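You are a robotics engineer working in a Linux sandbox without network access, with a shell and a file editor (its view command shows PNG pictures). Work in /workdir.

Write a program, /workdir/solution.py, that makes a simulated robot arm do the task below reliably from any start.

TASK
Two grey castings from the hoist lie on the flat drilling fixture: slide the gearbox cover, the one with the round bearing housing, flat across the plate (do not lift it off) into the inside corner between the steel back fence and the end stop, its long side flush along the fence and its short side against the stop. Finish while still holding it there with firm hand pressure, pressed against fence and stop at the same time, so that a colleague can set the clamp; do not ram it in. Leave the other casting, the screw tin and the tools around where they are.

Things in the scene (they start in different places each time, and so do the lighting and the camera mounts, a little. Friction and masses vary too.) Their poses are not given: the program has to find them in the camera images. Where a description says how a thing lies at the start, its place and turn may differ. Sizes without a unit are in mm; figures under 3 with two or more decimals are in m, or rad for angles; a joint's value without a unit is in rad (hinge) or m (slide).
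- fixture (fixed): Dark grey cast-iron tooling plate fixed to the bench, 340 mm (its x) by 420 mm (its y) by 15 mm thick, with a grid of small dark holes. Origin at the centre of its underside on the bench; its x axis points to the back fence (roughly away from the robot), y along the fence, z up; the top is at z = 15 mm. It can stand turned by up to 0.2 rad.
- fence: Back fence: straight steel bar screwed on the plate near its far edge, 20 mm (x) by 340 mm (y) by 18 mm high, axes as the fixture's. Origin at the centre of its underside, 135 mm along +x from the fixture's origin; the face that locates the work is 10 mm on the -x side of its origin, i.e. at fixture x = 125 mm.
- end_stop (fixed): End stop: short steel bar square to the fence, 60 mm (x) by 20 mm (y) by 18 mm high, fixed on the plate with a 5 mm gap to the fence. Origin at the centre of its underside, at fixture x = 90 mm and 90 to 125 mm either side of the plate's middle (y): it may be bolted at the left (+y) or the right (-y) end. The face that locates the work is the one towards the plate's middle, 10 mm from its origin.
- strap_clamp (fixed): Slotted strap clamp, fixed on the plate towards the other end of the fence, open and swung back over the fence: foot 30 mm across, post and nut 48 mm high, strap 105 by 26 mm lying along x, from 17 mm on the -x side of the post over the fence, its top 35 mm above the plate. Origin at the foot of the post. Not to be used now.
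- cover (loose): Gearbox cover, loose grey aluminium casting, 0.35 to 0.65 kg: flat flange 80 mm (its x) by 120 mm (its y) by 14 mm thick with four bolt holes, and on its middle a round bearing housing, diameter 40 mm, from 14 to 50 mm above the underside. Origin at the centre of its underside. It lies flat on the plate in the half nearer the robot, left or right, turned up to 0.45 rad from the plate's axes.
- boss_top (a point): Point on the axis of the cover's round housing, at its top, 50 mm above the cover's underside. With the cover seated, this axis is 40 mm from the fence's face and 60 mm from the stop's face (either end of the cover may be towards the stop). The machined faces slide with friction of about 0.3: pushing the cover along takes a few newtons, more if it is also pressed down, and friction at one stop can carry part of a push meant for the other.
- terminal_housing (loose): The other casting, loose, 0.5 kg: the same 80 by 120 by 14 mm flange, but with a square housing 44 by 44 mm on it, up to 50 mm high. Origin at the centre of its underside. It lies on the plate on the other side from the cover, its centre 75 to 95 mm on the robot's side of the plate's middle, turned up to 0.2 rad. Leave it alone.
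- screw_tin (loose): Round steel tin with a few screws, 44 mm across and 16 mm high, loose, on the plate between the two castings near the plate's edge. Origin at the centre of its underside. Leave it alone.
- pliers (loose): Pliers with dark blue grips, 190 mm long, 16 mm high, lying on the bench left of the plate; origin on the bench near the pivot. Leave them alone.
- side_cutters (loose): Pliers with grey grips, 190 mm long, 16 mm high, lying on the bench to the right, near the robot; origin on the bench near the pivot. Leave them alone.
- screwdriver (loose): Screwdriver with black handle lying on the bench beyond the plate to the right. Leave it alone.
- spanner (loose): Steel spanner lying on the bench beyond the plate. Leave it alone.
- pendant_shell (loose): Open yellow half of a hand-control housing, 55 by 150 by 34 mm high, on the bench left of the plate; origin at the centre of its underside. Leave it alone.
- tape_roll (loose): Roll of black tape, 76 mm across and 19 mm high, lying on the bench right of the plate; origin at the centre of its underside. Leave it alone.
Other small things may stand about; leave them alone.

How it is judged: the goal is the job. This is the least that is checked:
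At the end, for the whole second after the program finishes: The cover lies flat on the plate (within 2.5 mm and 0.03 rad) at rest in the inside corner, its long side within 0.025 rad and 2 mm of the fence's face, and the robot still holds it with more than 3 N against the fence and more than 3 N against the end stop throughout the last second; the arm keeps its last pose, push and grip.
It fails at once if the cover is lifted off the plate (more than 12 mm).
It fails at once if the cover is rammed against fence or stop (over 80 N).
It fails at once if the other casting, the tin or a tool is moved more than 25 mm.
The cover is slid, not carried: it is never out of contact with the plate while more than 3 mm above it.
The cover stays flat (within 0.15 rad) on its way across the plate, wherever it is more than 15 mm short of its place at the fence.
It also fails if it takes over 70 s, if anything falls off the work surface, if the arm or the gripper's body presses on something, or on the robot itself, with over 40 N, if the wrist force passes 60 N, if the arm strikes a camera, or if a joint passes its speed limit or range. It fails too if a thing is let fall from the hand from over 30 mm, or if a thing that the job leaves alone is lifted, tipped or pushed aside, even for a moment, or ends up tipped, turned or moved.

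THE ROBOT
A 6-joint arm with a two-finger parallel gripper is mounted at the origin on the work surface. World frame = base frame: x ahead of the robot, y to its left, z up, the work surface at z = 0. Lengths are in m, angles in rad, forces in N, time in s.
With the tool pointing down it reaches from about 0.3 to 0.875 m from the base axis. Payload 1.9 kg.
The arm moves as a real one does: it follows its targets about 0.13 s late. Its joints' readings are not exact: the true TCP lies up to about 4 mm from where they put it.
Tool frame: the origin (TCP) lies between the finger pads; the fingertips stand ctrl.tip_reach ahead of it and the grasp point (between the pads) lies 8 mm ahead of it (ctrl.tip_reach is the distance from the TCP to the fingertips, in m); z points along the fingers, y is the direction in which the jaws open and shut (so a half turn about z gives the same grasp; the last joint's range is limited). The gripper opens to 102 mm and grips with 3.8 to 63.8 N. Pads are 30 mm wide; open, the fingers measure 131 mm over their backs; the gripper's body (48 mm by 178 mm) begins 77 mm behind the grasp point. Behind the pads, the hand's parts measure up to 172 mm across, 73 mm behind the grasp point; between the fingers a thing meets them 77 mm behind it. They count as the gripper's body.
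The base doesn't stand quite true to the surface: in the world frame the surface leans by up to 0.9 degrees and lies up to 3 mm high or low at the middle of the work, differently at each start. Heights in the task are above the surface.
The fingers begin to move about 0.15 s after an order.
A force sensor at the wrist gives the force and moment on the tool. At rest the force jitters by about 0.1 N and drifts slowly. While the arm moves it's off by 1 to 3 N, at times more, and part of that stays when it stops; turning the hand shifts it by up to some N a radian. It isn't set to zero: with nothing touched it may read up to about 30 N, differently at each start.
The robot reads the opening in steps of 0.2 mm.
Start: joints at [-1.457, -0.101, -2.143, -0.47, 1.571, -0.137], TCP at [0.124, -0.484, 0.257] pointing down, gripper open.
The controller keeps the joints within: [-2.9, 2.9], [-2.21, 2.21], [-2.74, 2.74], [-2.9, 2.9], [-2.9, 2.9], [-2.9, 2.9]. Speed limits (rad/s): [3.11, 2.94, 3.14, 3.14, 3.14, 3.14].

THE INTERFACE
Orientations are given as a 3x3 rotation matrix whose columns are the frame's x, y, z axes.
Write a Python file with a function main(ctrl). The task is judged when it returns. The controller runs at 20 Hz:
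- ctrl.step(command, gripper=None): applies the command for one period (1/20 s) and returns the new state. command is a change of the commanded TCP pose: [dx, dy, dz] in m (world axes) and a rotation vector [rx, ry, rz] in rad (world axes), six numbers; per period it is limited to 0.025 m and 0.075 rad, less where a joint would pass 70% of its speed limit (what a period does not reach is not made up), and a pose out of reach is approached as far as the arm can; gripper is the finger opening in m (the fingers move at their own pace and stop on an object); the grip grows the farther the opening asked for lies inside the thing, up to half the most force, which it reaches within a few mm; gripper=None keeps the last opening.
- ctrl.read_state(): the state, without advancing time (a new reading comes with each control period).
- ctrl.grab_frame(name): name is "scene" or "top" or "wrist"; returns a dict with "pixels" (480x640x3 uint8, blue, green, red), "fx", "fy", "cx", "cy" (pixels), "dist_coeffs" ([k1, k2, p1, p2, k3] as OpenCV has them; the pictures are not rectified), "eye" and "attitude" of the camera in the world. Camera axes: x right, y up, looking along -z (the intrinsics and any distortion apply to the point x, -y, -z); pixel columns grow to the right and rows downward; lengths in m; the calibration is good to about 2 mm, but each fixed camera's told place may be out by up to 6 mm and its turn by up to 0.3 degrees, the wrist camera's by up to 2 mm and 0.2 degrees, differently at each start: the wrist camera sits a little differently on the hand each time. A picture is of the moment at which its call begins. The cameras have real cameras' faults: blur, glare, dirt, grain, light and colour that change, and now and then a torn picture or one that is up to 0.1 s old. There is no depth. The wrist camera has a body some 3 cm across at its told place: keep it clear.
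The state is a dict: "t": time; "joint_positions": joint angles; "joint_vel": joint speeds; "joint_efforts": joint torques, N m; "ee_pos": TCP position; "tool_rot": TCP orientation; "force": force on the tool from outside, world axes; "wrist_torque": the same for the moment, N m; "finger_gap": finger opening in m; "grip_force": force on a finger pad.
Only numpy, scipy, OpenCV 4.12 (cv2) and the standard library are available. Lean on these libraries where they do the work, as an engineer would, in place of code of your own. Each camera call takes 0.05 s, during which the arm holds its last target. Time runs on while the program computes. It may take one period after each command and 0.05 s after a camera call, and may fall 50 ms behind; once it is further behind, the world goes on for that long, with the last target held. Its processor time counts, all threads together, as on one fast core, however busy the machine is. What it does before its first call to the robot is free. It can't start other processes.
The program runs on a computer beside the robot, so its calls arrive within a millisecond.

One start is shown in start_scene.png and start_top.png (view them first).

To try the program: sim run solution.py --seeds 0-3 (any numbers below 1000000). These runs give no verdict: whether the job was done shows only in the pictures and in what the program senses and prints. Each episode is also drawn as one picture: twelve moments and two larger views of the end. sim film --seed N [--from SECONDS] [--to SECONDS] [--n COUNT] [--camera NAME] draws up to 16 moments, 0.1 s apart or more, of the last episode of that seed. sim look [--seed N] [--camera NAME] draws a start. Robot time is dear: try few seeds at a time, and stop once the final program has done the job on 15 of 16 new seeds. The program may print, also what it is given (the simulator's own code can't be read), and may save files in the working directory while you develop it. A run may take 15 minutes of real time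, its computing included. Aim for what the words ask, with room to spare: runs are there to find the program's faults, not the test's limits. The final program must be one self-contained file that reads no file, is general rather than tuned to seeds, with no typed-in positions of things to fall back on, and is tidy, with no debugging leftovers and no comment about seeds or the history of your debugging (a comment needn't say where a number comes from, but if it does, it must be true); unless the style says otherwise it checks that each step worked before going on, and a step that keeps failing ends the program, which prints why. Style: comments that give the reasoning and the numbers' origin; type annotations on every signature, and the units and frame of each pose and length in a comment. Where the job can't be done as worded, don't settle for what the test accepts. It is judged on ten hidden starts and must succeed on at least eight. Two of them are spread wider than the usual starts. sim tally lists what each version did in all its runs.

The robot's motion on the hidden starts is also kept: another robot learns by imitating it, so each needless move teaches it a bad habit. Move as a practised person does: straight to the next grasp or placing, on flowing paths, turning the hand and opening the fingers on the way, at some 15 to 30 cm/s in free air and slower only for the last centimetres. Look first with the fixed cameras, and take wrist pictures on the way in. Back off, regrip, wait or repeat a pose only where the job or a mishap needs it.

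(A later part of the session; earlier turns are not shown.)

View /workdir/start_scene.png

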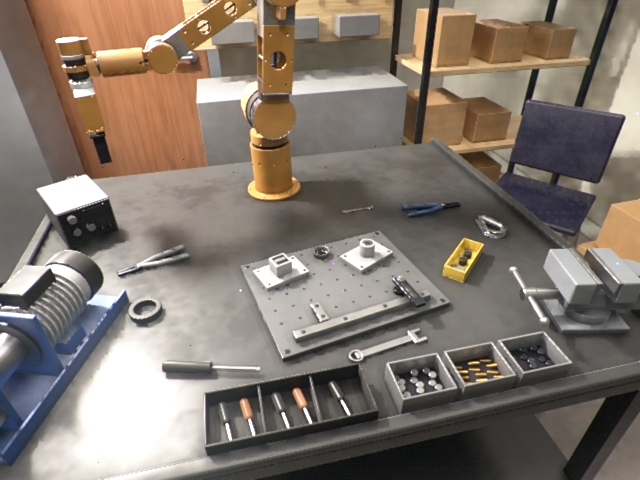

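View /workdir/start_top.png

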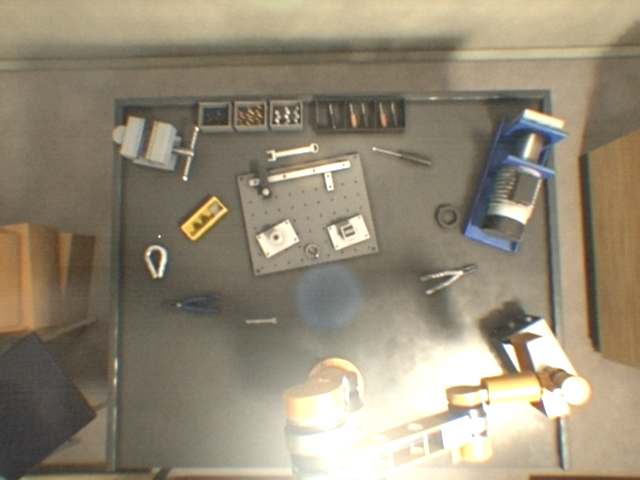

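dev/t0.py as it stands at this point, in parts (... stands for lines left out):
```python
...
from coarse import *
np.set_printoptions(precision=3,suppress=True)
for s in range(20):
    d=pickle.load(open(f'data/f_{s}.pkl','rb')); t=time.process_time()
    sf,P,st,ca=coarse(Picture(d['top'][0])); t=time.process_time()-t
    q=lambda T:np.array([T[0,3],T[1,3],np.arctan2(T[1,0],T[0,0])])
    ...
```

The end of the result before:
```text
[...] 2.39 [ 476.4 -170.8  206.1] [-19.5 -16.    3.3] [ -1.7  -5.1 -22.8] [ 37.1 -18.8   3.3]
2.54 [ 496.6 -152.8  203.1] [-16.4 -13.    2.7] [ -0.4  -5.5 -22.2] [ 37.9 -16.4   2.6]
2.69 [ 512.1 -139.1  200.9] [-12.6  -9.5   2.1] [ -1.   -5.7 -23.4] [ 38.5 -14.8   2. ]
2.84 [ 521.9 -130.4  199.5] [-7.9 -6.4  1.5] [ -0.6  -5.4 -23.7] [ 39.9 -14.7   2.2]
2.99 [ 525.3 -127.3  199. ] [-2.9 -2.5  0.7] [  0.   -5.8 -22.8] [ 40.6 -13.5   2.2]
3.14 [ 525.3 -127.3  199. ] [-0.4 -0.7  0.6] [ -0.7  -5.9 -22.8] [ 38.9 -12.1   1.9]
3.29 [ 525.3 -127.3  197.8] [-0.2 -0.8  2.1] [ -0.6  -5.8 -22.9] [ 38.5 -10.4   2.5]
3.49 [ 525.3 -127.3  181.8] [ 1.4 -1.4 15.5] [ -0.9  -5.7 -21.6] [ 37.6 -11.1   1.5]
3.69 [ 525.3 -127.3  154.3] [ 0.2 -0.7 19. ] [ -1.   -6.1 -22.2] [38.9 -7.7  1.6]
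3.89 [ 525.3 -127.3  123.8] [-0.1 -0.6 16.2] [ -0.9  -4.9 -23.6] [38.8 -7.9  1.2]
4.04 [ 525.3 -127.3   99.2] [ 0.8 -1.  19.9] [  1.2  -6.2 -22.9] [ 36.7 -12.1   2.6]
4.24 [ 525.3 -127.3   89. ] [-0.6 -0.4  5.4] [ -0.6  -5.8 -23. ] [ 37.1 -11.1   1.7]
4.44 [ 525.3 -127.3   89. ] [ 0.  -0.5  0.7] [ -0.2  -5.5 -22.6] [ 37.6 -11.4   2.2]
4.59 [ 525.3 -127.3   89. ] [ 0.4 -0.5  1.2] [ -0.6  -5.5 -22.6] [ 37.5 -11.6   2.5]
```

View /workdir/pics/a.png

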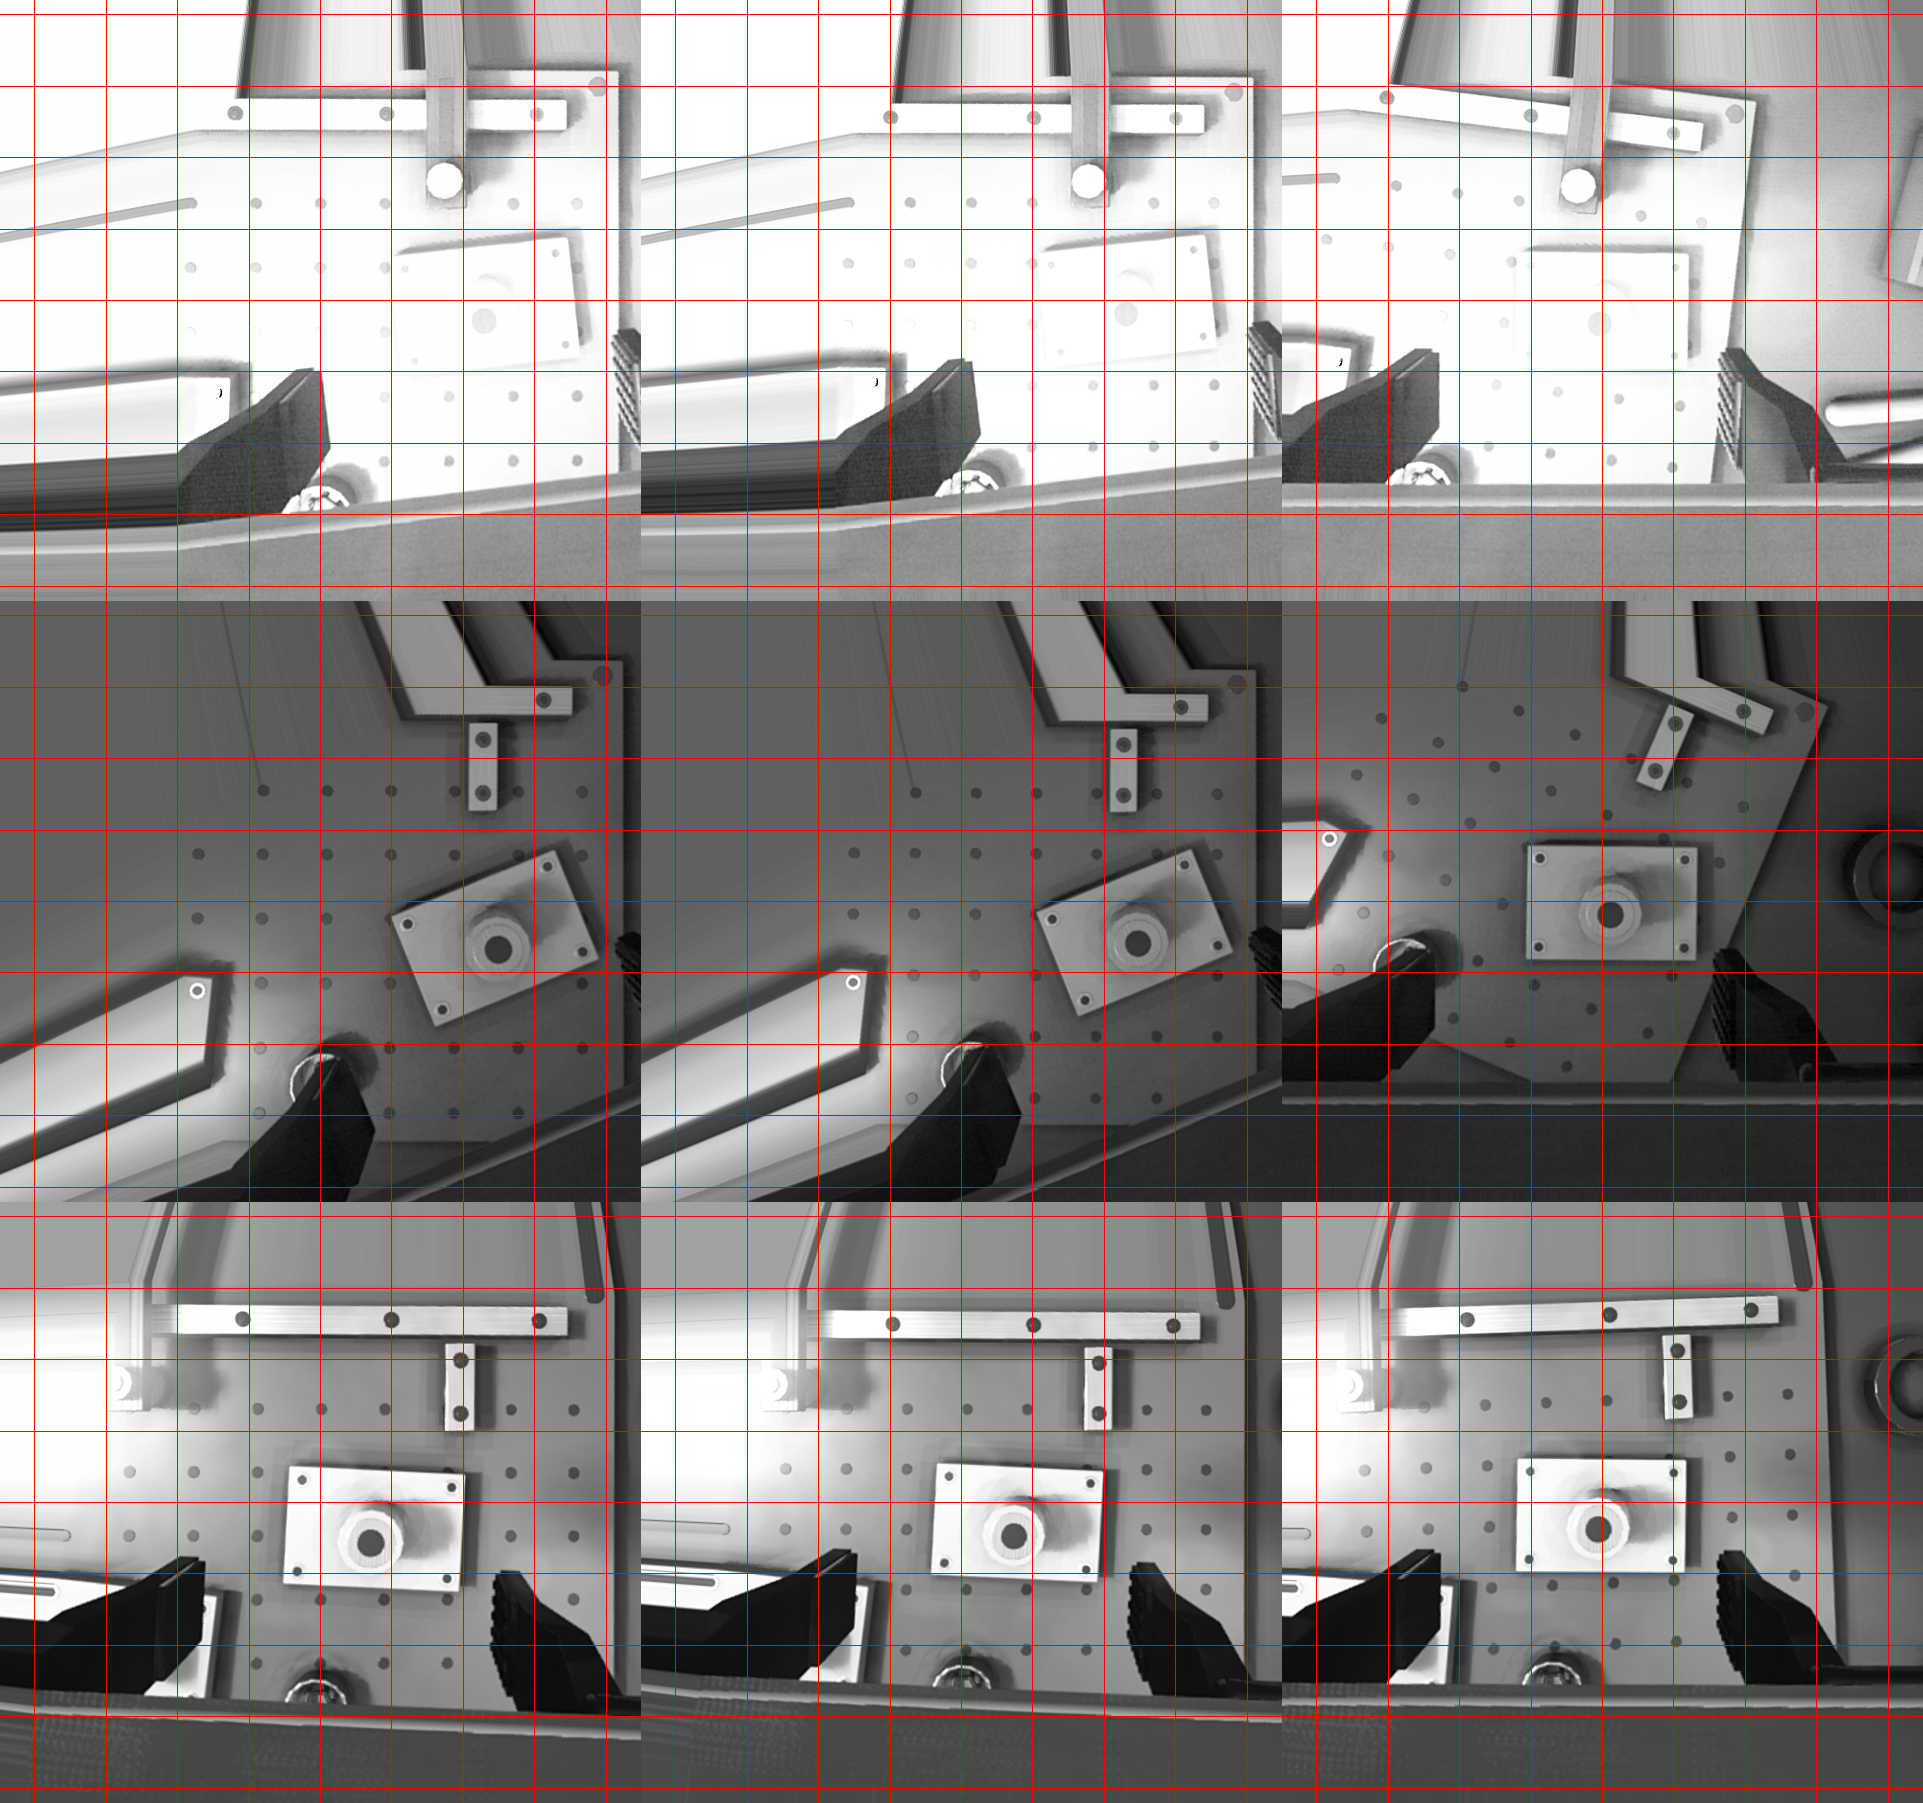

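```bash
cd /workdir; cat > solution.py <<'E'
"""Slide the gearbox cover into the corner of the drilling fixture and hold it there.

1. A fixed camera finds the plate, the end stop, both castings and the tin.
2. The hand swings in one curve down to the cover's round housing. Wrist pictures taken on the
   way fix the plate (by its hole grid) and the cover relative to the hand, which cancels the
   errors of the fixed cameras, of the joint readings and of the leaning base.
3. The fingers grip the housing, since a finger on the flange would come between it and a bar.
4. Pressed lightly down, the cover slides round the obstacles and is turned square on the way.
5. The wrist force guides the last millimetres and sets the pressure on fence and stop.

Units: m, rad, N and s unless noted. A pose is a 4x4 matrix.
Frames: world   the robot's base.
        plate   the fixture's axes (x to the fence), origin in the middle of the plate's TOP.
        casting the middle of the flange's underside, y along the long side.
A "place" is (x, y, turn) in the plate frame.
"""
from dataclasses import dataclass, replace
from typing import Any

import cv2
import numpy as np
from scipy.interpolate import BPoly
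from scipy.optimize import least_squares, minimize
from scipy.spatial.transform import Rotation

Array = np.ndarray

# Sizes from the task description (m; plate or casting frame).
PLATE_SIZE, PLATE_THICKNESS = (0.340, 0.420), 0.015
FENCE_SIZE, FENCE_X = (0.020, 0.340), 0.135
STOP_SIZE, STOP_X, STOP_MEAN_Y = (0.060, 0.020), 0.090, 0.1075
BAR_HEIGHT = 0.018
FLANGE_SIZE, FLANGE_HEIGHT = (0.080, 0.120), 0.014
BOSS_RADIUS, SQUARE_SIZE, HOUSING_HEIGHT = 0.020, (0.044, 0.044), 0.050
TIN_RADIUS, TIN_HEIGHT = 0.022, 0.016
CLAMP_FOOT, CLAMP_HEIGHT = 0.034, 0.048  # the foot, widened to the strap's 17 mm overhang

# Details of the parts, measured in rectified pictures (m; plate or casting frame).
HOLE_PITCH, HOLE_RADIUS = 0.045, 0.0037
HOLE_FIRST, HOLE_LAST = np.array([-0.150, -0.180]), np.array([0.075, 0.180])
BOLT_X, BOLT_Y, BOLT_RADIUS = 0.031, 0.051, 0.0033
BORE_RADIUS = 0.0085
SLOT_SIZE, SLOT_X = (0.011, 0.032), 0.010
NUT_RADIUS, CLAMP_X = 0.011, 0.085

# Motion.
PERIOD = 0.05  # s, the controller's 20 Hz
AIR_SPEED, AIR_ACCEL = 0.28, 0.5  # m/s, m/s^2
DESCENT_BRAKING = 0.16  # m/s^2; gentle, so that the wrist pictures are taken at under 0.2 m/s
SLIDE_SPEED, SLIDE_ACCEL = 0.12, 0.25  # m/s, m/s^2
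SEAT_SPEED = 0.010  # m/s towards each bar
TIP_CLEARANCE = 0.006  # m, fingertips over the flange: a low grip tips the cover least
ENTRY_GAP = 0.008  # m from each bar where the slide ends and the force takes over
BERTH = 0.020  # m to keep from the things that are to be left alone

# Forces.
SLIDE_DOWN = 6.0  # N; twice the sensor's error in motion, so the cover is never pulled up
HOLD_DOWN = 8.0
HOLD_PUSH = 16.0
YIELD = 0.0006  # m/s per N of force error
TURN_YIELD = 0.04  # rad/s per N m

HAND_DOWN = np.diag([1.0, -1.0, -1.0, 1.0])  # tool in a casting's frame: jaws along the long side


class StepFailed(Exception):
    """A step did not work; the message says why."""


# ---------------------------------------------------------------------------------- geometry

def pose(x: float = 0.0, y: float = 0.0, turn: float = 0.0, z: float = 0.0) -> Array:
    """Pose shifted by x, y, z (m) and turned about z (rad) in its parent frame."""
    c, s = np.cos(turn), np.sin(turn)
    return np.array([[c, -s, 0, x], [s, c, 0, y], [0, 0, 1, z], [0, 0, 0, 1]])


def place_of(thing: Array, plate: Array) -> Array:
    """Place (m, m, rad; plate frame) of a thing; both arguments are world poses."""
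    local = np.linalg.solve(plate, thing)
    return np.array([local[0, 3], local[1, 3], np.arctan2(local[1, 0], local[0, 0])])


def difference(goal: Array, start: Array) -> Array:
    """Shift (m) and rotation vector (rad), world axes, from one world pose to another."""
    turn = Rotation.from_matrix(goal[:3, :3] @ start[:3, :3].T).as_rotvec()
    return np.r_[goal[:3, 3] - start[:3, 3], turn]


def moved(start: Array, change: Array) -> Array:
    """World pose after a change of the kind that difference() gives."""
    result = start.copy()
    result[:3, 3] += change[:3]
    result[:3, :3] = Rotation.from_rotvec(change[3:]).as_matrix() @ start[:3, :3]
    return result


def ease(share: Array | float) -> Array:
    """Smooth rise from 0 to 1 as share goes from 0 to 1."""
    share = np.clip(share, 0.0, 1.0)
    return share * share * (3 - 2 * share)


def bezier(controls: Array, count: int) -> Array:
    """Points along a Bezier curve, in the units and frame of its control points."""
    return BPoly(controls[:, None], [0, 1])(np.linspace(0, 1, count))


def arc_lengths(points: Array) -> Array:
    """Distance (m) along a polyline to each of its points."""
    return np.r_[0, np.cumsum(np.linalg.norm(np.diff(points, axis=0), axis=1))]


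def point_at(distance: float, lengths: Array, points: Array) -> Array:
    """The point lying a distance (m) along a polyline with the given arc lengths."""
    return np.array([np.interp(distance, lengths, column) for column in points.T])


# ------------------------------------------------------------------------------------ vision

def rectangle(size: tuple[float, float], x: float = 0.0, dark: bool = False) -> Array:
    """Outline: a row (x, y in m, unit normal towards the brighter side) for every 2 mm."""
    rows = []
    for side in (-1, 1):
        normal = side if dark else -side
        rows += [(x + side * size[0] / 2, along, normal, 0)
                 for along in np.arange(0.001 - size[1] / 2, size[1] / 2, 0.002)]
        rows += [(x + along, side * size[1] / 2, 0, normal)
                 for along in np.arange(0.001 - size[0] / 2, size[0] / 2, 0.002)]
    return np.array(rows)


def circle(radius: float, x: float = 0.0, y: float = 0.0, dark: bool = False) -> Array:
    """Outline of a disc (m), with rows as rectangle() has them."""
    angles = np.linspace(0, 2 * np.pi, 32, endpoint=False)
    outward = np.c_[np.cos(angles), np.sin(angles)]
    return np.c_[radius * outward + (x, y), outward if dark else -outward]


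# Each outline is in the frame of its own part. Machined faces are brighter than the plate.
FLANGE = rectangle(FLANGE_SIZE)
DRILLED_FLANGE = np.vstack([FLANGE] + [circle(BOLT_RADIUS, i * BOLT_X, j * BOLT_Y, dark=True)
                                       for i in (-1, 1) for j in (-1, 1)])
BORE = circle(BORE_RADIUS, dark=True)
SLOTS = np.vstack([rectangle(SLOT_SIZE, side * SLOT_X, dark=True) for side in (-1, 1)])
# The fixed cameras blur the tin's thin, bright rim to two pixels, some 7 mm.
TIN_RIM = np.vstack([circle(TIN_RADIUS + 0.002), circle(TIN_RADIUS - 0.005, dark=True)])


class Picture:
    """One camera frame with its calibration."""

    def __init__(self, frame: dict[str, Any]) -> None:
        self.grey = cv2.cvtColor(frame["pixels"].astype(np.float32), cv2.COLOR_BGR2GRAY)
        self.matrix = np.array([[frame["fx"], 0, frame["cx"]],
                                [0, frame["fy"], frame["cy"]], [0, 0, 1]])
        self.distortion = np.asarray(frame["dist_coeffs"], float)
        self.camera = np.eye(4)  # world pose, with OpenCV's axes (y down, z ahead)
        self.camera[:3, :3] = np.asarray(frame["attitude"]) * (1, -1, -1)
        self.camera[:3, 3] = frame["eye"]

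    def plan_view(self, plane: Array, half: Array, cell: float) -> Array:
        """The xy plane of a world pose seen from above: rows along x, columns along y,
        half[0] and half[1] cells of the given size (m) to either side of the origin."""
        local = np.linalg.solve(self.camera, plane @ pose(*(-half * cell)))[:3]
        cell_to_ray = np.c_[local[:, 1] * cell, local[:, 0] * cell, local[:, 3]]
        maps = cv2.initUndistortRectifyMap(
            self.matrix, self.distortion, np.linalg.inv(cell_to_ray), np.eye(3),
            (int(2 * half[1] + 1), int(2 * half[0] + 1)), cv2.CV_32FC1)
        return cv2.remap(self.grey, *maps, cv2.INTER_LINEAR, borderMode=cv2.BORDER_REPLICATE)

    def edges(self, plane: Array, half: Array, cell: float) -> Array:
        """Gradient of a plan view over its local strength, so that an edge counts alike in
        glare and in shade. The floor, from the median gradient, keeps grain from counting."""
        view = cv2.GaussianBlur(self.plan_view(plane, half, cell), (0, 0), 0.7)
        along_x, along_y = np.gradient(view)
        power = along_x ** 2 + along_y ** 2
        strength = np.sqrt(cv2.GaussianBlur(power, (0, 0), 1.5) + 4 * np.median(power) + 0.25)
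        return np.dstack([along_x / strength, along_y / strength])

    def find(self, outline: Array, plane: Array, guess: Array | tuple[float, float, float],
             reach: tuple[float, float, float], cell: float = 0.003) -> tuple[float, Array]:
        """Best fit of an outline lying in the xy plane of a world pose, within reach of a guess.

        Guess, reach and result are (m, m, rad) in that plane; the default cell (m) is about a
        fixed camera's pixel. The score is about 1 for a clear outline and 0 for none."""
        # Turns are tried in steps that move the outline's far end by one cell.
        radius = np.hypot(*outline[:, :2].T).max()
        turns = guess[2] + np.linspace(-reach[2], reach[2],
                                       2 * int(np.ceil(reach[2] * radius / cell)) + 1)
        spins = [pose(turn=turn)[:2, :2].T for turn in turns]
        cells = [np.rint(outline[:, :2] @ spin / cell).astype(int) for spin in spins]
        body = np.abs(cells).max(axis=(0, 1)) + 2
        play = np.ceil(np.array(reach[:2]) / cell).astype(int)
        edges = self.edges(plane @ pose(*guess[:2]), body + play, cell)

        trials = []
        for turn, spin, where in zip(turns, spins, cells):
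            template = np.zeros((*(2 * body + 1), 2), np.float32)
            np.add.at(template, tuple((where + body).T), outline[:, 2:] @ spin)
            _, score, _, peak = cv2.minMaxLoc(cv2.matchTemplate(edges, template, cv2.TM_CCORR))
            trials.append((score, peak[1] - play[0], peak[0] - play[1], turn * radius / cell))

        def misfit(trial: Array) -> float:
            """Minus the score of a shift and turn, all three measured in cells."""
            spin = pose(turn=trial[2] * cell / radius)[:2, :2].T
            where = outline[:, :2] @ spin / cell + trial[:2] + body + play
            seen = cv2.remap(edges, np.float32(where[None, :, ::-1]), None, cv2.INTER_LINEAR)
            return -float(np.sum(seen[0] * (outline[:, 2:] @ spin))) / len(outline)

        start = np.array(max(trials)[1:])
        fit = minimize(misfit, start, method="Nelder-Mead", options={
            "initial_simplex": np.vstack([start, start + 0.5 * np.eye(3)]),
            "xatol": 0.05, "fatol": 0.002, "maxfev": 80})
        return -fit.fun, fit.x * (cell, cell, cell / radius) + (guess[0], guess[1], 0)


@dataclass
class Layout:
    """Where things are."""
    plate: Array  # world pose
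    cover: Array  # place
    other: Array  # place of the other casting
    tin: Array  # place
    clamp: Array  # place
    stop_y: float  # m, plate frame

    @property
    def inward(self) -> Array:
        """Signs of the directions (plate frame) into fence, stop and plate."""
        return np.array([1.0, np.sign(self.stop_y), -1.0])

    @property
    def seat(self) -> Array:
        """x, y (m, plate frame) of the cover when it touches both bars."""
        return np.array([FENCE_X - (FENCE_SIZE[0] + FLANGE_SIZE[0]) / 2,
                         self.stop_y - self.inward[1] * (STOP_SIZE[1] + FLANGE_SIZE[1]) / 2])


def read_layout(picture: Picture) -> tuple[float, Layout]:
    """The layout in a fixed camera's picture, and how sure it is (1 or more: beyond doubt)."""
    # The search spans the arm's reach ahead. The plate's rim tells the fence from other bars.
    fence = rectangle(FENCE_SIZE, FENCE_X)
    bars = pose(z=PLATE_THICKNESS + BAR_HEIGHT)
    _, rough = picture.find(np.vstack([fence, fence, rectangle(PLATE_SIZE)]), bars,
                            (0.53, 0, 0), (0.17, 0.25, 0.3), cell=0.006)
    fence_score, exact = picture.find(fence, bars, rough, (0.015, 0.02, 0.03))
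    plate = pose(*exact, z=PLATE_THICKNESS)

    def level(height: float) -> Array:
        """World pose of the plane at a height (m) over the plate."""
        return plate @ pose(z=height)

    stops, flanges, roundness = [], [], []
    for side in (1, -1):
        stops.append(picture.find(rectangle(STOP_SIZE), level(BAR_HEIGHT),
                                  (STOP_X, side * STOP_MEAN_Y, 0), (0.003, 0.03, 0)))
        # One casting lies in each near quarter of the plate.
        score, place = picture.find(FLANGE, level(FLANGE_HEIGHT),
                                    (-0.05, side * 0.095, 0), (0.09, 0.085, 0.8))
        flanges.append((score, place))
        bore, slots = (picture.find(mark, level(HOUSING_HEIGHT), place, (0.003, 0.003, 0))[0]
                       for mark in (BORE, SLOTS))
        roundness.append(bore - slots)
    stop_y = stops[int(stops[1][0] > stops[0][0])][1][1]
    cover = int(np.argmax(roundness))
    tin_score, tin = picture.find(TIN_RIM, level(TIN_HEIGHT), (-0.13, 0, 0), (0.025, 0.05, 0))
    clamp_score, clamp = picture.find(circle(NUT_RADIUS), level(CLAMP_HEIGHT),
                            (CLAMP_X, -np.sign(stop_y) * 0.12, 0), (0.006, 0.045, 0))
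    print("DBG", np.array([fence_score, stops[0][0], stops[1][0], flanges[0][0], flanges[1][0], *roundness, tin_score, clamp_score]).round(2))
    sureness = min(fence_score / 0.6, flanges[0][0] / 0.6, flanges[1][0] / 0.6,
                   abs(stops[0][0] - stops[1][0]) / 0.2, abs(roundness[0] - roundness[1]) / 0.4)
    return sureness, Layout(plate, flanges[cover][1], flanges[1 - cover][1],
                            tin * (1, 1, 0), clamp * (1, 1, 0), stop_y)


def survey(ctrl: Any) -> Layout:
    """Look with the fixed cameras until a picture leaves no doubt."""
    readings = []
    for camera in ("top", "top", "scene", "top", "scene"):
        readings.append(read_layout(Picture(ctrl.grab_frame(camera))))
        if readings[-1][0] >= 1:
            break
    sureness, layout = max(readings, key=lambda reading: reading[0])
    if sureness < 0.5:  # a reading above this is worth checking with the wrist camera
        raise StepFailed("the fixed cameras do not show fence, stop and castings clearly")
    return layout


def locate_plate(picture: Picture, guess: Array) -> Array | None:
    """World pose of the plate from its hole grid in a wrist picture, or None.

    The guess (world pose) must be right to half a pitch."""
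    cell = 0.001  # m, about a wrist pixel at 0.4 m
    half = np.rint(np.array(PLATE_SIZE) / 2 / cell).astype(int)
    view = cv2.GaussianBlur(picture.plan_view(guess, half, cell), (0, 0), 0.8)
    rim = 7  # cells: a hole and a ring of plate round it
    hole = np.clip((np.hypot(*np.mgrid[-rim:rim + 1, -rim:rim + 1]) - HOLE_RADIUS / cell), -1, 1)
    match = cv2.matchTemplate(np.rint(view).astype(np.uint8), np.uint8(100 + 100 * hole),
                              cv2.TM_CCOEFF_NORMED)
    inner = np.s_[1:-1, 1:-1]
    peaks = (match == cv2.dilate(match, np.ones((9, 9)))) & (match > 0.75)
    row, col = np.argwhere(peaks[inner]).T + 1
    if len(row) < 8:
        return None
    # A parabola through each peak and its neighbours places it between the cells.
    before = np.c_[match[row - 1, col], match[row, col - 1]]
    after = np.c_[match[row + 1, col], match[row, col + 1]]
    fraction = (after - before) / (2 * (2 * match[row, col, None] - before - after) + 1e-6)
    spots = (np.c_[row, col] + fraction + rim - half) * cell  # m, frame of the guess

    # The grid's phase gives the guess's shift, and so the hole that each spot is.
    phase = np.angle(np.exp(2j * np.pi * (spots - HOLE_FIRST) / HOLE_PITCH).sum(axis=0))
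    shifted = spots - phase / (2 * np.pi) * HOLE_PITCH
    holes = np.clip(HOLE_FIRST + HOLE_PITCH * np.rint((shifted - HOLE_FIRST) / HOLE_PITCH),
                    HOLE_FIRST, HOLE_LAST)
    near = np.linalg.norm(shifted - holes, axis=1) < HOLE_PITCH / 4
    if near.sum() < 8:
        return None
    holes = np.c_[holes[near], np.zeros(near.sum())]
    local = np.linalg.solve(picture.camera, guess)
    rays = spots[near] @ local[:3, :2].T + local[:3, 3]
    pixels = (rays / rays[:, 2:]) @ picture.matrix[:2].T
    _, agree = cv2.findHomography(holes[:, :2], pixels, cv2.RANSAC, 1.2)
    agree = agree.ravel() > 0
    # A torn picture splits the holes into two sets; a narrow strip of holes gives no tilt.
    if agree.sum() < max(8, 0.75 * len(holes)) or holes[agree, :2].std(axis=0).min() < 0.025:
        return None
    _, turn, shift = cv2.solvePnP(holes[agree], pixels[agree], picture.matrix, None,
                                  cv2.Rodrigues(local[:3, :3])[0], local[:3, 3:].copy(), True)
    return picture.camera @ moved(np.eye(4), np.r_[shift.ravel(), turn.ravel()])


def sight(picture: Picture, layout: Layout) -> Layout | None:
    """The layout with plate and cover as a wrist picture shows them, or None if it does not."""
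    plate = locate_plate(picture, layout.plate)
    if plate is None:
        print("DBG no plate")
        return None
    flange, cover = picture.find(DRILLED_FLANGE, plate @ pose(z=FLANGE_HEIGHT), layout.cover,
                                 (0.007, 0.007, 0.04), cell=0.001)
    bore, b = picture.find(BORE, plate @ pose(z=HOUSING_HEIGHT), cover,
                           (0.001, 0.001, 0), cell=0.001)
    print("DBG sight", np.round([flange, bore], 2), (difference(plate, layout.plate) * 1e3).round(1), (cover * 1e3).round(1), ((b - cover)[:2] * 1e3).round(1))
    return replace(layout, plate=plate, cover=cover) if flange > 0.4 and bore > 0.6 else None


def consensus(sightings: list[Layout]) -> tuple[int, Layout]:
    """Size and mean of the largest group of sightings that put the plate within 2.5 mm.

    A stale picture from the moving hand is out by more than that. Ties go to the latest."""
    groups = [[other for other in sightings
               if np.linalg.norm(other.plate[:3, 3] - one.plate[:3, 3]) < 0.0025]
              for one in reversed(sightings)]
    group = max(groups, key=len)
    change = np.mean([difference(one.plate, group[0].plate) for one in group], axis=0)
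    return len(group), replace(group[0], plate=moved(group[0].plate, change),
                               cover=np.median([one.cover for one in group], axis=0))


# ---------------------------------------------------------------------------------- planning

def gaps(places: Array, boxes: Array) -> Array:
    """Gap (m, negative for overlap) between the flange at each place and each box.

    A box is a place and a size (m). The gap is the widest along the four edge normals."""
    dx, dy = (boxes[:, axis] - places[:, axis, None] for axis in (0, 1))
    between = boxes[:, 2] - places[:, 2:]
    c, s = np.abs(np.cos(between)), np.abs(np.sin(between))
    along_normals = []
    for turn, own, far in ((places[:, 2:], FLANGE_SIZE, boxes[:, 3:].T),
                           (boxes[:, 2], boxes[:, 3:].T, FLANGE_SIZE)):
        cos, sin = np.cos(turn), np.sin(turn)
        along_normals += [np.abs(dx * cos + dy * sin) - (own[0] + c * far[0] + s * far[1]) / 2,
                          np.abs(dy * cos - dx * sin) - (own[1] + s * far[0] + c * far[1]) / 2]
    return np.max(along_normals, axis=0)


def obstacles(layout: Layout) -> Array:
    """Boxes (see gaps) round the fence, the stop, the clamp, the other casting and the tin."""
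    return np.array([(FENCE_X, 0, 0, *FENCE_SIZE), (STOP_X, layout.stop_y, 0, *STOP_SIZE),
                     (*layout.clamp, CLAMP_FOOT, CLAMP_FOOT), (*layout.other, *FLANGE_SIZE),
                     (*layout.tin, 2 * TIN_RADIUS, 2 * TIN_RADIUS)])


def plan_slide(layout: Layout) -> Array:
    """Places along a short, smooth, clear curve from the cover to just outside the corner."""
    start, entry = layout.cover[:2], layout.seat - ENTRY_GAP * layout.inward[:2]
    boxes = obstacles(layout)
    share = np.linspace(0, 1, 50)
    weights = bezier(np.eye(4), len(share))
    # A cover that starts nearer to something than is wanted gains its distance gradually.
    first_gaps = gaps(layout.cover[None], boxes)
    wanted = np.minimum([ENTRY_GAP, ENTRY_GAP, BERTH, BERTH, BERTH],
                        first_gaps + 0.05 * share[:, None])

    def route(shape: Array) -> Array:
        """Places for two control points (m) and the share of the way that the turn takes."""
        return np.c_[weights @ np.array([start, shape[:2], shape[2:4], entry]),
                     layout.cover[2] * (1 - ease(share / shape[4]))]

    def faults(shape: Array) -> Array:
        """Like a rubber band: short, even steps, pushed hard out of the obstacles' margins."""
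        places = route(shape)
        return np.r_[np.diff(places * (1, 1, 0.05), axis=0).ravel(),
                     3 * np.maximum(wanted - gaps(places, boxes), 0).ravel()]

    # The lane along the plate's middle (x = 0) runs between the castings and the bars.
    lane = np.array([0.0, (start[1] + entry[1]) / 2, 0.0, entry[1], 0.6])
    bounds = ([-0.15, -0.2, -0.15, -0.2, 0.3], [0.1, 0.2, 0.1, 0.2, 0.85])
    places = route(least_squares(faults, lane, bounds=bounds, x_scale=[1, 1, 1, 1, 10],
                                 ftol=1e-3, max_nfev=40).x)
    if np.any(gaps(places, boxes) < np.minimum(0.004, first_gaps - 0.001)):
        raise StepFailed("there is no clear way across the plate to the corner")
    return places


# ------------------------------------------------------------------------------------ motion

class Arm:
    """The robot, driven by absolute poses."""

    def __init__(self, ctrl: Any) -> None:
        self.ctrl = ctrl
        self.state = ctrl.read_state()
        self.target = self.tool  # commanded world pose of the TCP
        self.zero = np.zeros(6)  # the wrist's reading with nothing touched

    @property
    def tool(self) -> Array:
        """Measured world pose of the TCP."""
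        return np.vstack([np.c_[self.state["tool_rot"], self.state["ee_pos"]], (0, 0, 0, 1)])

    @property
    def wrench(self) -> Array:
        """Raw force (N) and moment (N m) on the tool, world axes."""
        return np.r_[self.state["force"], self.state["wrist_torque"]]

    def go(self, target: Array, opening: float | None = None) -> None:
        """Head for a world pose of the TCP, and a finger opening (m), for one period."""
        change = difference(target, self.target)
        # Stay inside the controller's 0.025 m and 0.075 rad, since it drops what is over.
        change /= max(1, np.linalg.norm(change[:3]) / 0.024, np.linalg.norm(change[3:]) / 0.07)
        self.state = self.ctrl.step(change, gripper=opening)
        self.target = moved(self.target, change)

    def grasp_pose(self, plate: Array, place: Array) -> Array:
        """World pose of the TCP holding the housing of a cover at a place on a plate."""
        height = FLANGE_HEIGHT + TIP_CLEARANCE + self.ctrl.tip_reach
        return plate @ pose(*place, z=height) @ HAND_DOWN

    def load(self, layout: Layout) -> tuple[Array, float]:
        """The hand's push (N) towards fence, stop and plate, and the moment (N m) on the hand
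        about the plate's z."""
        force, moment = (self.wrench - self.zero).reshape(2, 3) @ layout.plate[:3, :3]
        return -force * layout.inward, moment[2]


def reach_for_cover(arm: Arm, layout: Layout) -> Layout:
    """Swing down astride the housing, looking on the way; return the corrected layout."""
    start, goal = arm.target, arm.grasp_pose(layout.plate, layout.cover)
    # The curve stays at the start's height over the clutter and ends straight down. It bows
    # outward where a straight line would graze the arm's 0.3 m inner limit.
    over = np.r_[goal[:2, 3], start[2, 3]]
    middle = (start[:3, 3] + over) / 2
    middle[:2] *= max(1, 0.45 / np.hypot(*middle[:2]))
    points = bezier(np.array([start[:3, 3], middle, over, (over + goal[:3, 3]) / 2,
                              goal[:3, 3]]), 200)
    lengths = arc_lengths(points)
    swing = difference(goal, start)[3:]

    looks = [0.18, 0.145, 0.11, 0.08]  # m of path left at each picture; two that agree will do
    gate = 0.05  # m of path left with the fingertips still 20 mm over the housing
    sightings: list[Layout] = []
    agreeing, waited = 0, 0
    correction, wanted = np.zeros(6), np.zeros(6)  # of the goal, as difference() gives it
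    left, speed = lengths[-1], 0.0
    while left > 0:
        sure = agreeing >= 2
        look = bool(looks) and left <= looks[0] and agreeing < 3
        speed = min(speed + AIR_ACCEL * PERIOD, AIR_SPEED, np.sqrt(2 * DESCENT_BRAKING * left))
        # A picture holds the target for a period, so the step before it covers two.
        left = max(left - speed * PERIOD * (2 if look else 1), 0 if sure else gate)
        done = lengths[-1] - left
        correction += 0.25 * (wanted - correction)
        change = np.r_[point_at(done, lengths, points) - start[:3, 3],
                       swing * ease(done / (lengths[-1] - 0.12))]
        # The fingers close in to 15 mm off the housing once they can hide nothing.
        arm.go(moved(moved(start, change), correction),
               2 * (BOSS_RADIUS + 0.015) if left < gate else None)
        waiting = not sure and left <= gate
        waited += waiting
        if waited > 15:
            raise StepFailed("the wrist camera does not show the cover where it was expected")
        if look or waiting:
            looks = looks[1:]
            sighting = sight(Picture(arm.ctrl.grab_frame("wrist")), layout)
            if sighting is not None:
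                sightings.append(sighting)
                agreeing, seen = consensus(sightings)
                wanted = difference(arm.grasp_pose(seen.plate, seen.cover), goal)
    return consensus(sightings)[1]


def grip_cover(arm: Arm, layout: Layout) -> None:
    """Close on the housing, and zero the wrist sensor while the fingers are still clear."""
    goal = arm.grasp_pose(layout.plate, layout.cover)
    free = [arm.wrench]
    for _ in range(40):
        # 10 mm inside the housing gives the full grip, half of 63.8 N.
        arm.go(goal, 2 * BOSS_RADIUS - 0.010)
        if arm.state["finger_gap"] > 2 * BOSS_RADIUS + 0.006 and arm.state["grip_force"] < 0.5:
            free.append(arm.wrench)
        if arm.state["grip_force"] > 20:
            break
    arm.zero = np.mean(free[-3:], axis=0)
    check_grip(arm)


def check_grip(arm: Arm) -> None:
    """Fail unless the fingers squeeze something as wide as the round housing."""
    gap, grip = arm.state["finger_gap"], arm.state["grip_force"]
    if abs(gap - 2 * BOSS_RADIUS) > 0.003 or grip < 8:
        raise StepFailed(f"the housing is not in the grip ({gap * 1000:.1f} mm, {grip:.0f} N)")


def slide_cover(arm: Arm, layout: Layout, places: Array) -> None:
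    """Slide the cover along the planned places, keeping it pressed lightly on the plate."""
    # A turn counts as the way that the flange's ends travel.
    lengths = arc_lengths(places * (1, 1, FLANGE_SIZE[1] / 2))
    left, speed = lengths[-1], 0.0
    sink = 0.0  # m that the target lies below the height of the grasp
    while left > 0:
        push, _ = arm.load(layout)
        check_grip(arm)
        if np.hypot(*push[:2]) > 20:  # sliding takes about 0.3 * (6.5 N + SLIDE_DOWN) = 4 N
            raise StepFailed("the cover met something on its way across the plate")
        sink += YIELD * (SLIDE_DOWN - push[2]) * PERIOD
        speed = min(speed + SLIDE_ACCEL * PERIOD, SLIDE_SPEED,
                    np.sqrt(SEAT_SPEED ** 2 + 2 * SLIDE_ACCEL * left))
        left = max(left - speed * PERIOD, 0)
        arm.go(arm.grasp_pose(layout.plate @ pose(z=-sink),
                              point_at(lengths[-1] - left, lengths, places)))


def press_home(arm: Arm, layout: Layout) -> Array:
    """Ease the cover into the corner; return the steady push (N) on fence, stop and plate.

    Each axis advances in proportion to the force that it still lacks, and the hand gives way to
    the moment from a corner that touches first, which brings the long side flush."""
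    wanted = np.array([HOLD_PUSH, HOLD_PUSH, HOLD_DOWN])
    steady = 0
    for _ in range(round(10 / PERIOD)):
        push, moment = arm.load(layout)
        check_grip(arm)
        beyond = (place_of(arm.tool, layout.plate)[:2] - layout.seat) * layout.inward[:2]
        if beyond.max() > 0.015:
            raise StepFailed("the cover passed its seat without meeting fence and stop")
        steady = steady + 1 if np.abs(wanted - push).max() < 2 else 0
        if steady >= 6:
            if beyond.min() < -0.006:
                raise StepFailed("the cover jammed short of the corner")
            return push
        velocity = np.clip(YIELD * (wanted - push), -SEAT_SPEED, SEAT_SPEED) * layout.inward
        axes = layout.plate[:3, :3]
        arm.go(moved(arm.target, PERIOD * np.r_[axes @ velocity, axes[:, 2] * TURN_YIELD * moment]))
    raise StepFailed("the push against fence and stop did not settle")


def main(ctrl: Any) -> None:
    """Do the job; on return the arm keeps its pose, push and grip."""
    cv2.setNumThreads(1)  # processor time counts for all threads together
    arm = Arm(ctrl)
    try:
        layout = reach_for_cover(arm, survey(ctrl))
        places = plan_slide(layout)
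        grip_cover(arm, layout)
        slide_cover(arm, layout, places)
        push = press_home(arm, layout)
        print(f"Holding the cover: {push[0]:.0f} N towards the fence, {push[1]:.0f} N towards "
              f"the stop, {push[2]:.0f} N down.")
    except StepFailed as failure:
        arm.go(arm.tool)  # stop where the hand is, without pushing
        print(f"Stopped: {failure}.")
E
cat > dev/t2.py <<'E'
import pickle,time,sys,glob
sys.path.insert(0,'.')
from solution import *
cv2.setNumThreads(1)
np.set_printoptions(precision=3,suppress=True,linewidth=220)
for s in range(20):
    d=pickle.load(open(f'data/f_{s}.pkl','rb'))
    for n in ('top','scene'):
        t=time.process_time();q,L=read_layout(Picture(d[n][0])); t=time.process_time()-t
        print(s,n[:3],'%.2f sure %.2f'%(t,q),place_of(L.plate,np.eye(4)),L.cover,L.other,L.tin[:2],L.clamp[:2],round(L.stop_y,4))
for s in range(3):
    d=pickle.load(open(f'data/w_{s}.pkl','rb')); q,L=read_layout(Picture(d['top'])); print(L.cover)
    for st,w in d['W']:
        t=time.process_time(); sight(Picture(w),L); t=time.process_time()-t
    print(t)
E
python3 dev/t2.py
```

```text
DBG [ 1.16  0.93  0.52  1.25  1.25 -0.27  0.63  0.61  1.2 ]
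0 top 0.24 sure 1.93 [ 0.509 -0.106 -0.199] [ 0.005 -0.115  0.112] [-0.081  0.116 -0.017] [-0.135 -0.005] [ 0.089 -0.091] 0.1235
DBG [ 1.04  1.07  0.27  0.99  1.11 -0.05  0.3   0.72  0.55]
0 sce 0.23 sure 0.89 [ 0.494 -0.106 -0.189] [ 0.003 -0.117  0.111] [-0.083  0.117 -0.038] [-0.141 -0.005] [ 0.078 -0.152] 0.1237
DBG [ 1.17  0.27  1.04  1.22  1.28 -0.37  0.74  0.58  1.22]
1 top 0.22 sure 1.95 [ 0.457 -0.047  0.182] [-0.025 -0.117  0.387] [-0.087  0.135 -0.093] [-0.124 -0.003] [0.09  0.112] -0.1095
DBG [0.93 0.16 1.13 0.94 1.15 0.09 0.5  0.86 0.74]
1 sce 0.20 sure 1.02 [ 0.47  -0.059  0.181] [-0.027 -0.117  0.387] [-0.091  0.136 -0.099] [-0.128 -0.002] [0.091 0.112] -0.1091
DBG [ 1.05  0.21  0.86  1.24  1.23 -0.38  0.62  0.61  1.12]
2 top 0.19 sure 1.75 [ 0.538 -0.088 -0.167] [-0.008 -0.039 -0.05 ] [-0.087  0.131 -0.111] [-0.13  0.  ] [0.089 0.118] -0.0975
DBG [ 1.    0.12  0.52  1.02  1.13 -0.15  0.75  0.24  0.58]
2 sce 0.21 sure 1.67 [ 0.573 -0.102 -0.156] [-0.047 -0.025 -0.035] [-0.125  0.144 -0.108] [-0.132  0.024] [0.074 0.107] -0.0845
DBG [ 1.1   0.88  0.43  1.29  1.22  0.85 -0.35  0.56  1.13]
3 top 0.22 sure 1.83 [ 0.495 -0.002  0.031] [-0.045  0.095  0.387] [-0.09  -0.125 -0.076] [-0.134  0.006] [ 0.089 -0.109] 0.1125
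DBG [ 0.91  0.51  0.15  0.89  1.01  0.76 -0.19  0.27  0.29]
3 sce 0.23 sure 1.48 [ 0.54  -0.018  0.044] [-0.071  0.119  0.394] [-0.123 -0.103 -0.07 ] [-0.156 -0.001] [ 0.082 -0.145] 0.1326
DBG [ 1.13  0.35  1.01  1.24  1.27 -0.33  0.64  0.4   1.18]
4 top 0.28 sure 1.88 [ 0.564  0.081 -0.171] [-0.085 -0.117 -0.047] [-0.086  0.135  0.039] [-0.124  0.006] [0.09  0.111] -0.0994
DBG [ 0.93  0.2   0.51  1.01  0.91 -0.15  0.55  0.2   0.43]
4 sce 0.27 sure 1.52 [ 0.6    0.087 -0.18 ] [-0.132 -0.137 -0.008] [-0.133  0.118  0.027] [-0.154  0.042] [0.084 0.167] -0.1144
DBG [ 1.11  0.84  0.27  1.22  1.3  -0.36  0.67  0.58  1.12]
5 top 0.27 sure 1.85 [ 0.551 -0.032 -0.093] [-0.039 -0.096  0.746] [-0.086  0.138 -0.16 ] [-0.126 -0.004] [ 0.089 -0.09 ] 0.1117
DBG [ 1.01  0.45  0.28  0.95  0.99 -0.14  0.48  0.22  0.61]
5 sce 0.27 sure 0.85 [ 0.594 -0.058 -0.073] [-0.082 -0.078  0.733] [-0.128  0.159 -0.169] [-0.134  0.   ] [ 0.08  -0.097] 0.1295
DBG [ 1.09  0.95  0.43  1.25  1.19  0.7  -0.4   0.7   1.24]
6 top 0.26 sure 1.82 [ 0.475  0.048 -0.049] [-0.013  0.073  0.416] [-0.092 -0.134 -0.025] [-0.126 -0.005] [ 0.09  -0.107] 0.1185
DBG [0.57 0.3  0.33 0.66 0.57 0.08 0.09 0.2  0.44]
6 sce 0.27 sure 0.03 [ 0.675  0.002 -0.084] [ 0.04  -0.049  0.056] [-0.1    0.106  0.041] [-0.153 -0.046] [0.095 0.08 ] -0.0911
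DBG [ 0.85  0.85  0.25  1.19  1.26 -0.39  0.75  0.54  1.15]
7 top 0.30 sure 1.42 [ 0.58   0.083 -0.116] [-0.031 -0.042 -0.092] [-0.091  0.123  0.183] [-0.133 -0.009] [ 0.089 -0.103] 0.121
DBG [1.03 1.01 0.42 0.96 1.09 0.15 0.57 0.61 1.06]
7 sce 0.29 sure 1.05 [ 0.569  0.087 -0.105] [-0.031 -0.039 -0.096] [-0.08   0.131  0.174] [-0.134 -0.003] [ 0.093 -0.102] 0.1243
DBG [ 1.14  0.22  1.02  1.28  1.2   0.59 -0.38  0.72  1.24]
8 top 0.29 sure 1.90 [ 0.517 -0.01   0.114] [-0.005  0.038 -0.3  ] [-0.09  -0.126  0.051] [-0.121 -0.007] [0.09  0.113] -0.1005
DBG [ 0.92  0.24  0.58  1.14  1.1   0.65 -0.03  0.71  0.5 ]
8 sce 0.24 sure 1.53 [0.569 0.005 0.108] [-0.047  0.029 -0.293] [-0.13  -0.133  0.048] [-0.163 -0.016] [0.091 0.091] -0.1085
DBG [0.85 0.28 0.78 0.49 0.8  0.48 0.53 0.55 1.06]
9 top 0.24 sure 0.12 [0.53  0.099 0.113] [-0.1   -0.115  0.237] [-0.13   0.02  -0.001] [-0.13   0.006] [0.089 0.122] -0.1005
DBG [ 1.04  0.26  1.06  0.95  1.12 -0.06  0.52  0.89  1.13]
9 sce 0.23 sure 1.45 [0.523 0.1   0.115] [-0.101 -0.115  0.235] [-0.091  0.136  0.042] [-0.133  0.006] [0.093 0.12 ] -0.1016
DBG [ 1.14  0.95  0.15  1.21  1.28 -0.43  0.83  0.6   1.18]
10 top 0.23 sure 1.90 [ 0.575 -0.057 -0.143] [-0.092 -0.114  0.594] [-0.084  0.134  0.146] [-0.131  0.007] [ 0.089 -0.091] 0.1084
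DBG [ 0.78 -0.06  0.19  0.62  0.56  0.1   0.3   0.25  0.53]
10 sce 0.22 sure 0.52 [ 0.664 -0.072 -0.142] [ 0.017 -0.008  0.002] [ 0.018  0.068 -0.007] [-0.158 -0.035] [0.078 0.092] -0.0789
DBG [ 0.64  0.77  0.5   1.26  1.25 -0.38  0.57  0.56  1.08]
11 top 0.20 sure 1.06 [ 0.506 -0.092 -0.195] [-0.031 -0.103  0.467] [-0.086  0.123  0.029] [-0.121 -0.004] [ 0.088 -0.094] 0.1275
DBG [ 0.92  0.54  0.54  1.11  1.11 -0.12  0.13  0.86  0.84]
11 sce 0.20 sure 0.00 [ 0.556 -0.083 -0.186] [-0.072 -0.124  0.459] [-0.122  0.103  0.02 ] [-0.16  -0.024] [0.079 0.104] -0.1201
DBG [ 1.08  0.93  0.4   1.25  1.21  0.82 -0.37  0.65  1.18]
12 top 0.19 sure 1.81 [ 0.568 -0.064 -0.131] [-0.058  0.114  0.237] [-0.088 -0.115 -0.113] [-0.125  0.008] [ 0.089 -0.091] 0.1115
DBG [ 1.08  1.02  0.34  1.14  1.01  0.72 -0.25  0.91  1.21]
12 sce 0.19 sure 1.68 [ 0.571 -0.065 -0.138] [-0.053  0.11   0.231] [-0.083 -0.118 -0.111] [-0.12   0.005] [ 0.094 -0.092] 0.1091
DBG [ 1.08  1.    0.28  1.25  1.25  0.49 -0.39  0.69  1.19]
13 top 0.19 sure 1.81 [0.592 0.05  0.097] [-0.028  0.128  0.226] [-0.093 -0.131  0.167] [-0.135  0.006] [ 0.089 -0.104] 0.1155
DBG [ 1.05  1.01  0.28  0.99  0.94  0.83 -0.25  0.87  1.23]
13 sce 0.19 sure 1.56 [0.583 0.045 0.1  ] [-0.027  0.128  0.213] [-0.092 -0.128  0.157] [-0.135  0.009] [ 0.093 -0.103] 0.115
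DBG [ 0.87  0.3   0.82  1.26  1.21  0.79 -0.28  0.6   1.21]
14 top 0.19 sure 1.45 [ 0.509 -0.019  0.16 ] [-0.02   0.09  -0.285] [-0.092 -0.12  -0.083] [-0.128  0.01 ] [0.09  0.118] -0.0968
DBG [ 0.86  0.34  0.45  0.86  0.85  0.72 -0.25  0.25  0.44]
14 sce 0.21 sure 0.57 [ 0.547 -0.004  0.139] [-0.06   0.077 -0.266] [-0.125 -0.135 -0.07 ] [-0.126 -0.005] [0.086 0.159] -0.1084
DBG [ 0.87  0.95  0.4   1.26  1.31 -0.3   0.44  0.73  0.86]
15 top 0.19 sure 1.45 [ 0.552 -0.068 -0.195] [-0.039 -0.081  0.58 ] [-0.085  0.135  0.177] [-0.128  0.002] [ 0.09  -0.091] 0.1065
DBG [ 1.08  1.14  0.41  1.02  1.2  -0.26  0.57  0.87  1.14]
15 sce 0.19 sure 1.71 [ 0.561 -0.075 -0.168] [-0.039 -0.075  0.558] [-0.082  0.14   0.143] [-0.128  0.01 ] [ 0.093 -0.089] 0.1065
DBG [ 1.1   0.23  0.92  1.21  1.08  0.8  -0.49  0.83  1.22]
16 top 0.18 sure 1.79 [ 0.509 -0.116 -0.058] [-0.041  0.134  0.079] [-0.087 -0.137 -0.084] [-0.122 -0.004] [0.09  0.106] -0.0944
DBG [ 1.02  0.34  0.38  1.2   1.13  0.36 -0.17  0.25  0.43]
16 sce 0.19 sure 0.19 [ 0.562 -0.096 -0.067] [-0.083  0.119  0.081] [-0.126 -0.15  -0.069] [-0.137  0.001] [0.078 0.113] -0.0739
DBG [ 1.05  0.84  0.21  1.29  1.28  0.73 -0.4   0.6   1.11]
17 top 0.21 sure 1.75 [ 0.558  0.025 -0.055] [-0.086  0.127 -0.488] [-0.087 -0.125 -0.117] [-0.134 -0.001] [ 0.089 -0.111] 0.112
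DBG [ 1.16  0.46  0.15  0.67  0.89  0.63 -0.1   0.3   0.51]
17 sce 0.21 sure 1.12 [ 0.61  -0.003 -0.04 ] [-0.125  0.147 -0.497] [-0.124 -0.105 -0.113] [-0.147 -0.009] [ 0.081 -0.118] 0.1295
DBG [0.9  0.64 0.35 0.71 0.75 0.14 0.48 0.56 1.23]
18 top 0.22 sure 0.85 [ 0.527  0.142 -0.176] [-0.01  -0.027 -0.086] [-0.133  0.145  0.   ] [-0.135  0.001] [ 0.09  -0.107] 0.1166
DBG [1.02 1.14 0.33 0.99 0.87 0.1  0.21 0.84 0.93]
18 sce 0.21 sure 0.28 [ 0.528  0.141 -0.163] [-0.007 -0.026 -0.083] [-0.075  0.138  0.033] [-0.129  0.002] [ 0.093 -0.108] 0.1155
DBG [ 1.14  1.    0.3   1.25  1.27  0.58 -0.33  0.63  1.19]
19 top 0.19 sure 1.90 [ 0.455  0.1   -0.176] [-0.06   0.105  0.288] [-0.088 -0.129  0.152] [-0.134 -0.008] [ 0.089 -0.091] 0.1195
DBG [ 0.94  0.5   0.51  0.91  1.1   0.62 -0.16  0.21  0.99]
19 sce 0.22 sure 0.06 [ 0.48   0.073 -0.162] [-0.103  0.125  0.282] [-0.131 -0.111  0.143] [-0.152  0.038] [0.083 0.127] -0.0995
DBG [ 1.16  0.93  0.52  1.25  1.25 -0.27  0.63  0.61  1.2 ]
[ 0.005 -0.115  0.112]
DBG sight [1.1  0.96] [-7.3  0.9  0.6 13.9 10.2  2.8] [   5.7 -115.4  106.7] [-0.2 -0.2]
DBG sight [1.15 1.  ] [-7.2  0.9  0.5 11.5 13.3  2.9] [   5.6 -115.4  106.6] [-0.3 -0.5]
DBG sight [1.13 1.01] [-7.   0.6  0.5 12.6 17.   2.6] [   5.5 -115.4  106.5] [-0.5 -0.4]
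DBG sight [1.1  1.08] [-6.8  0.1  0.8  7.5  9.9  0.3] [   6.  -115.2  109.6] [ 0.  -0.5]
DBG no plate
DBG no plate
0.003834622999999482
DBG [ 1.17  0.27  1.04  1.22  1.28 -0.37  0.74  0.58  1.22]
[-0.025 -0.117  0.387]
DBG sight [1.36 1.39] [ 4.  -4.9 -1.3  1.1 15.8 -6.4] [ -25.4 -117.7  391.9] [ 0.1 -0.2]
DBG sight [1.36 1.38] [ 4.1 -5.  -1.4  1.  20.  -6.5] [ -25.4 -117.7  391.9] [-0.  -0.2]
DBG sight [1.35 1.4 ] [ 4.3 -5.  -1.9 -2.4 27.  -6.5] [ -25.5 -117.8  392.7] [-0.5 -0.5]
DBG sight [1.3  1.37] [ 4.7 -5.2 -1.7  0.3 25.5 -7.2] [ -25.6 -117.8  392.3] [-0.5 -0.5]
DBG sight [1.2  1.37] [ 4.8 -5.1 -2.2 -4.4 16.3 -7.4] [ -25.5 -118.1  395.5] [-0.  -0.7]
DBG sight [1.22 1.37] [ 4.9 -5.1 -2.1 -4.1 16.  -7.2] [ -25.5 -118.   395. ] [-0.  -0.7]
0.02260189000000068
DBG [ 1.05  0.21  0.86  1.24  1.23 -0.38  0.62  0.61  1.12]
[-0.008 -0.039 -0.05 ]
DBG sight [1.37 1.4 ] [-9.8  1.5 -4.8 12.2  8.8 -1.5] [ -6.8 -38.7 -48.3] [-0.5 -0.4]
DBG sight [1.35 1.39] [-9.7  1.5 -4.7 13.4 13.2 -1.3] [ -6.9 -38.7 -49.1] [-0.5 -0.4]
DBG sight [1.35 1.37] [-9.6  1.3 -4.6 13.8 19.5 -0.9] [ -6.9 -38.7 -49. ] [-0.9 -0.1]
DBG sight [1.35 1.29] [-9.1  1.2 -4.  16.7 19.9 -2. ] [ -7.  -38.7 -48.4] [-0.9 -0. ]
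DBG sight [1.36 1.36] [-9.1  1.1 -4.4 13.9 11.7 -1.7] [ -7.  -38.7 -48.5] [-0.7 -0. ]
DBG sight [1.36 1.38] [-9.1  1.1 -4.5 13.6  5.9 -1.5] [ -6.9 -38.6 -49.4] [-0.3  0. ]
0.018310787000000772
```

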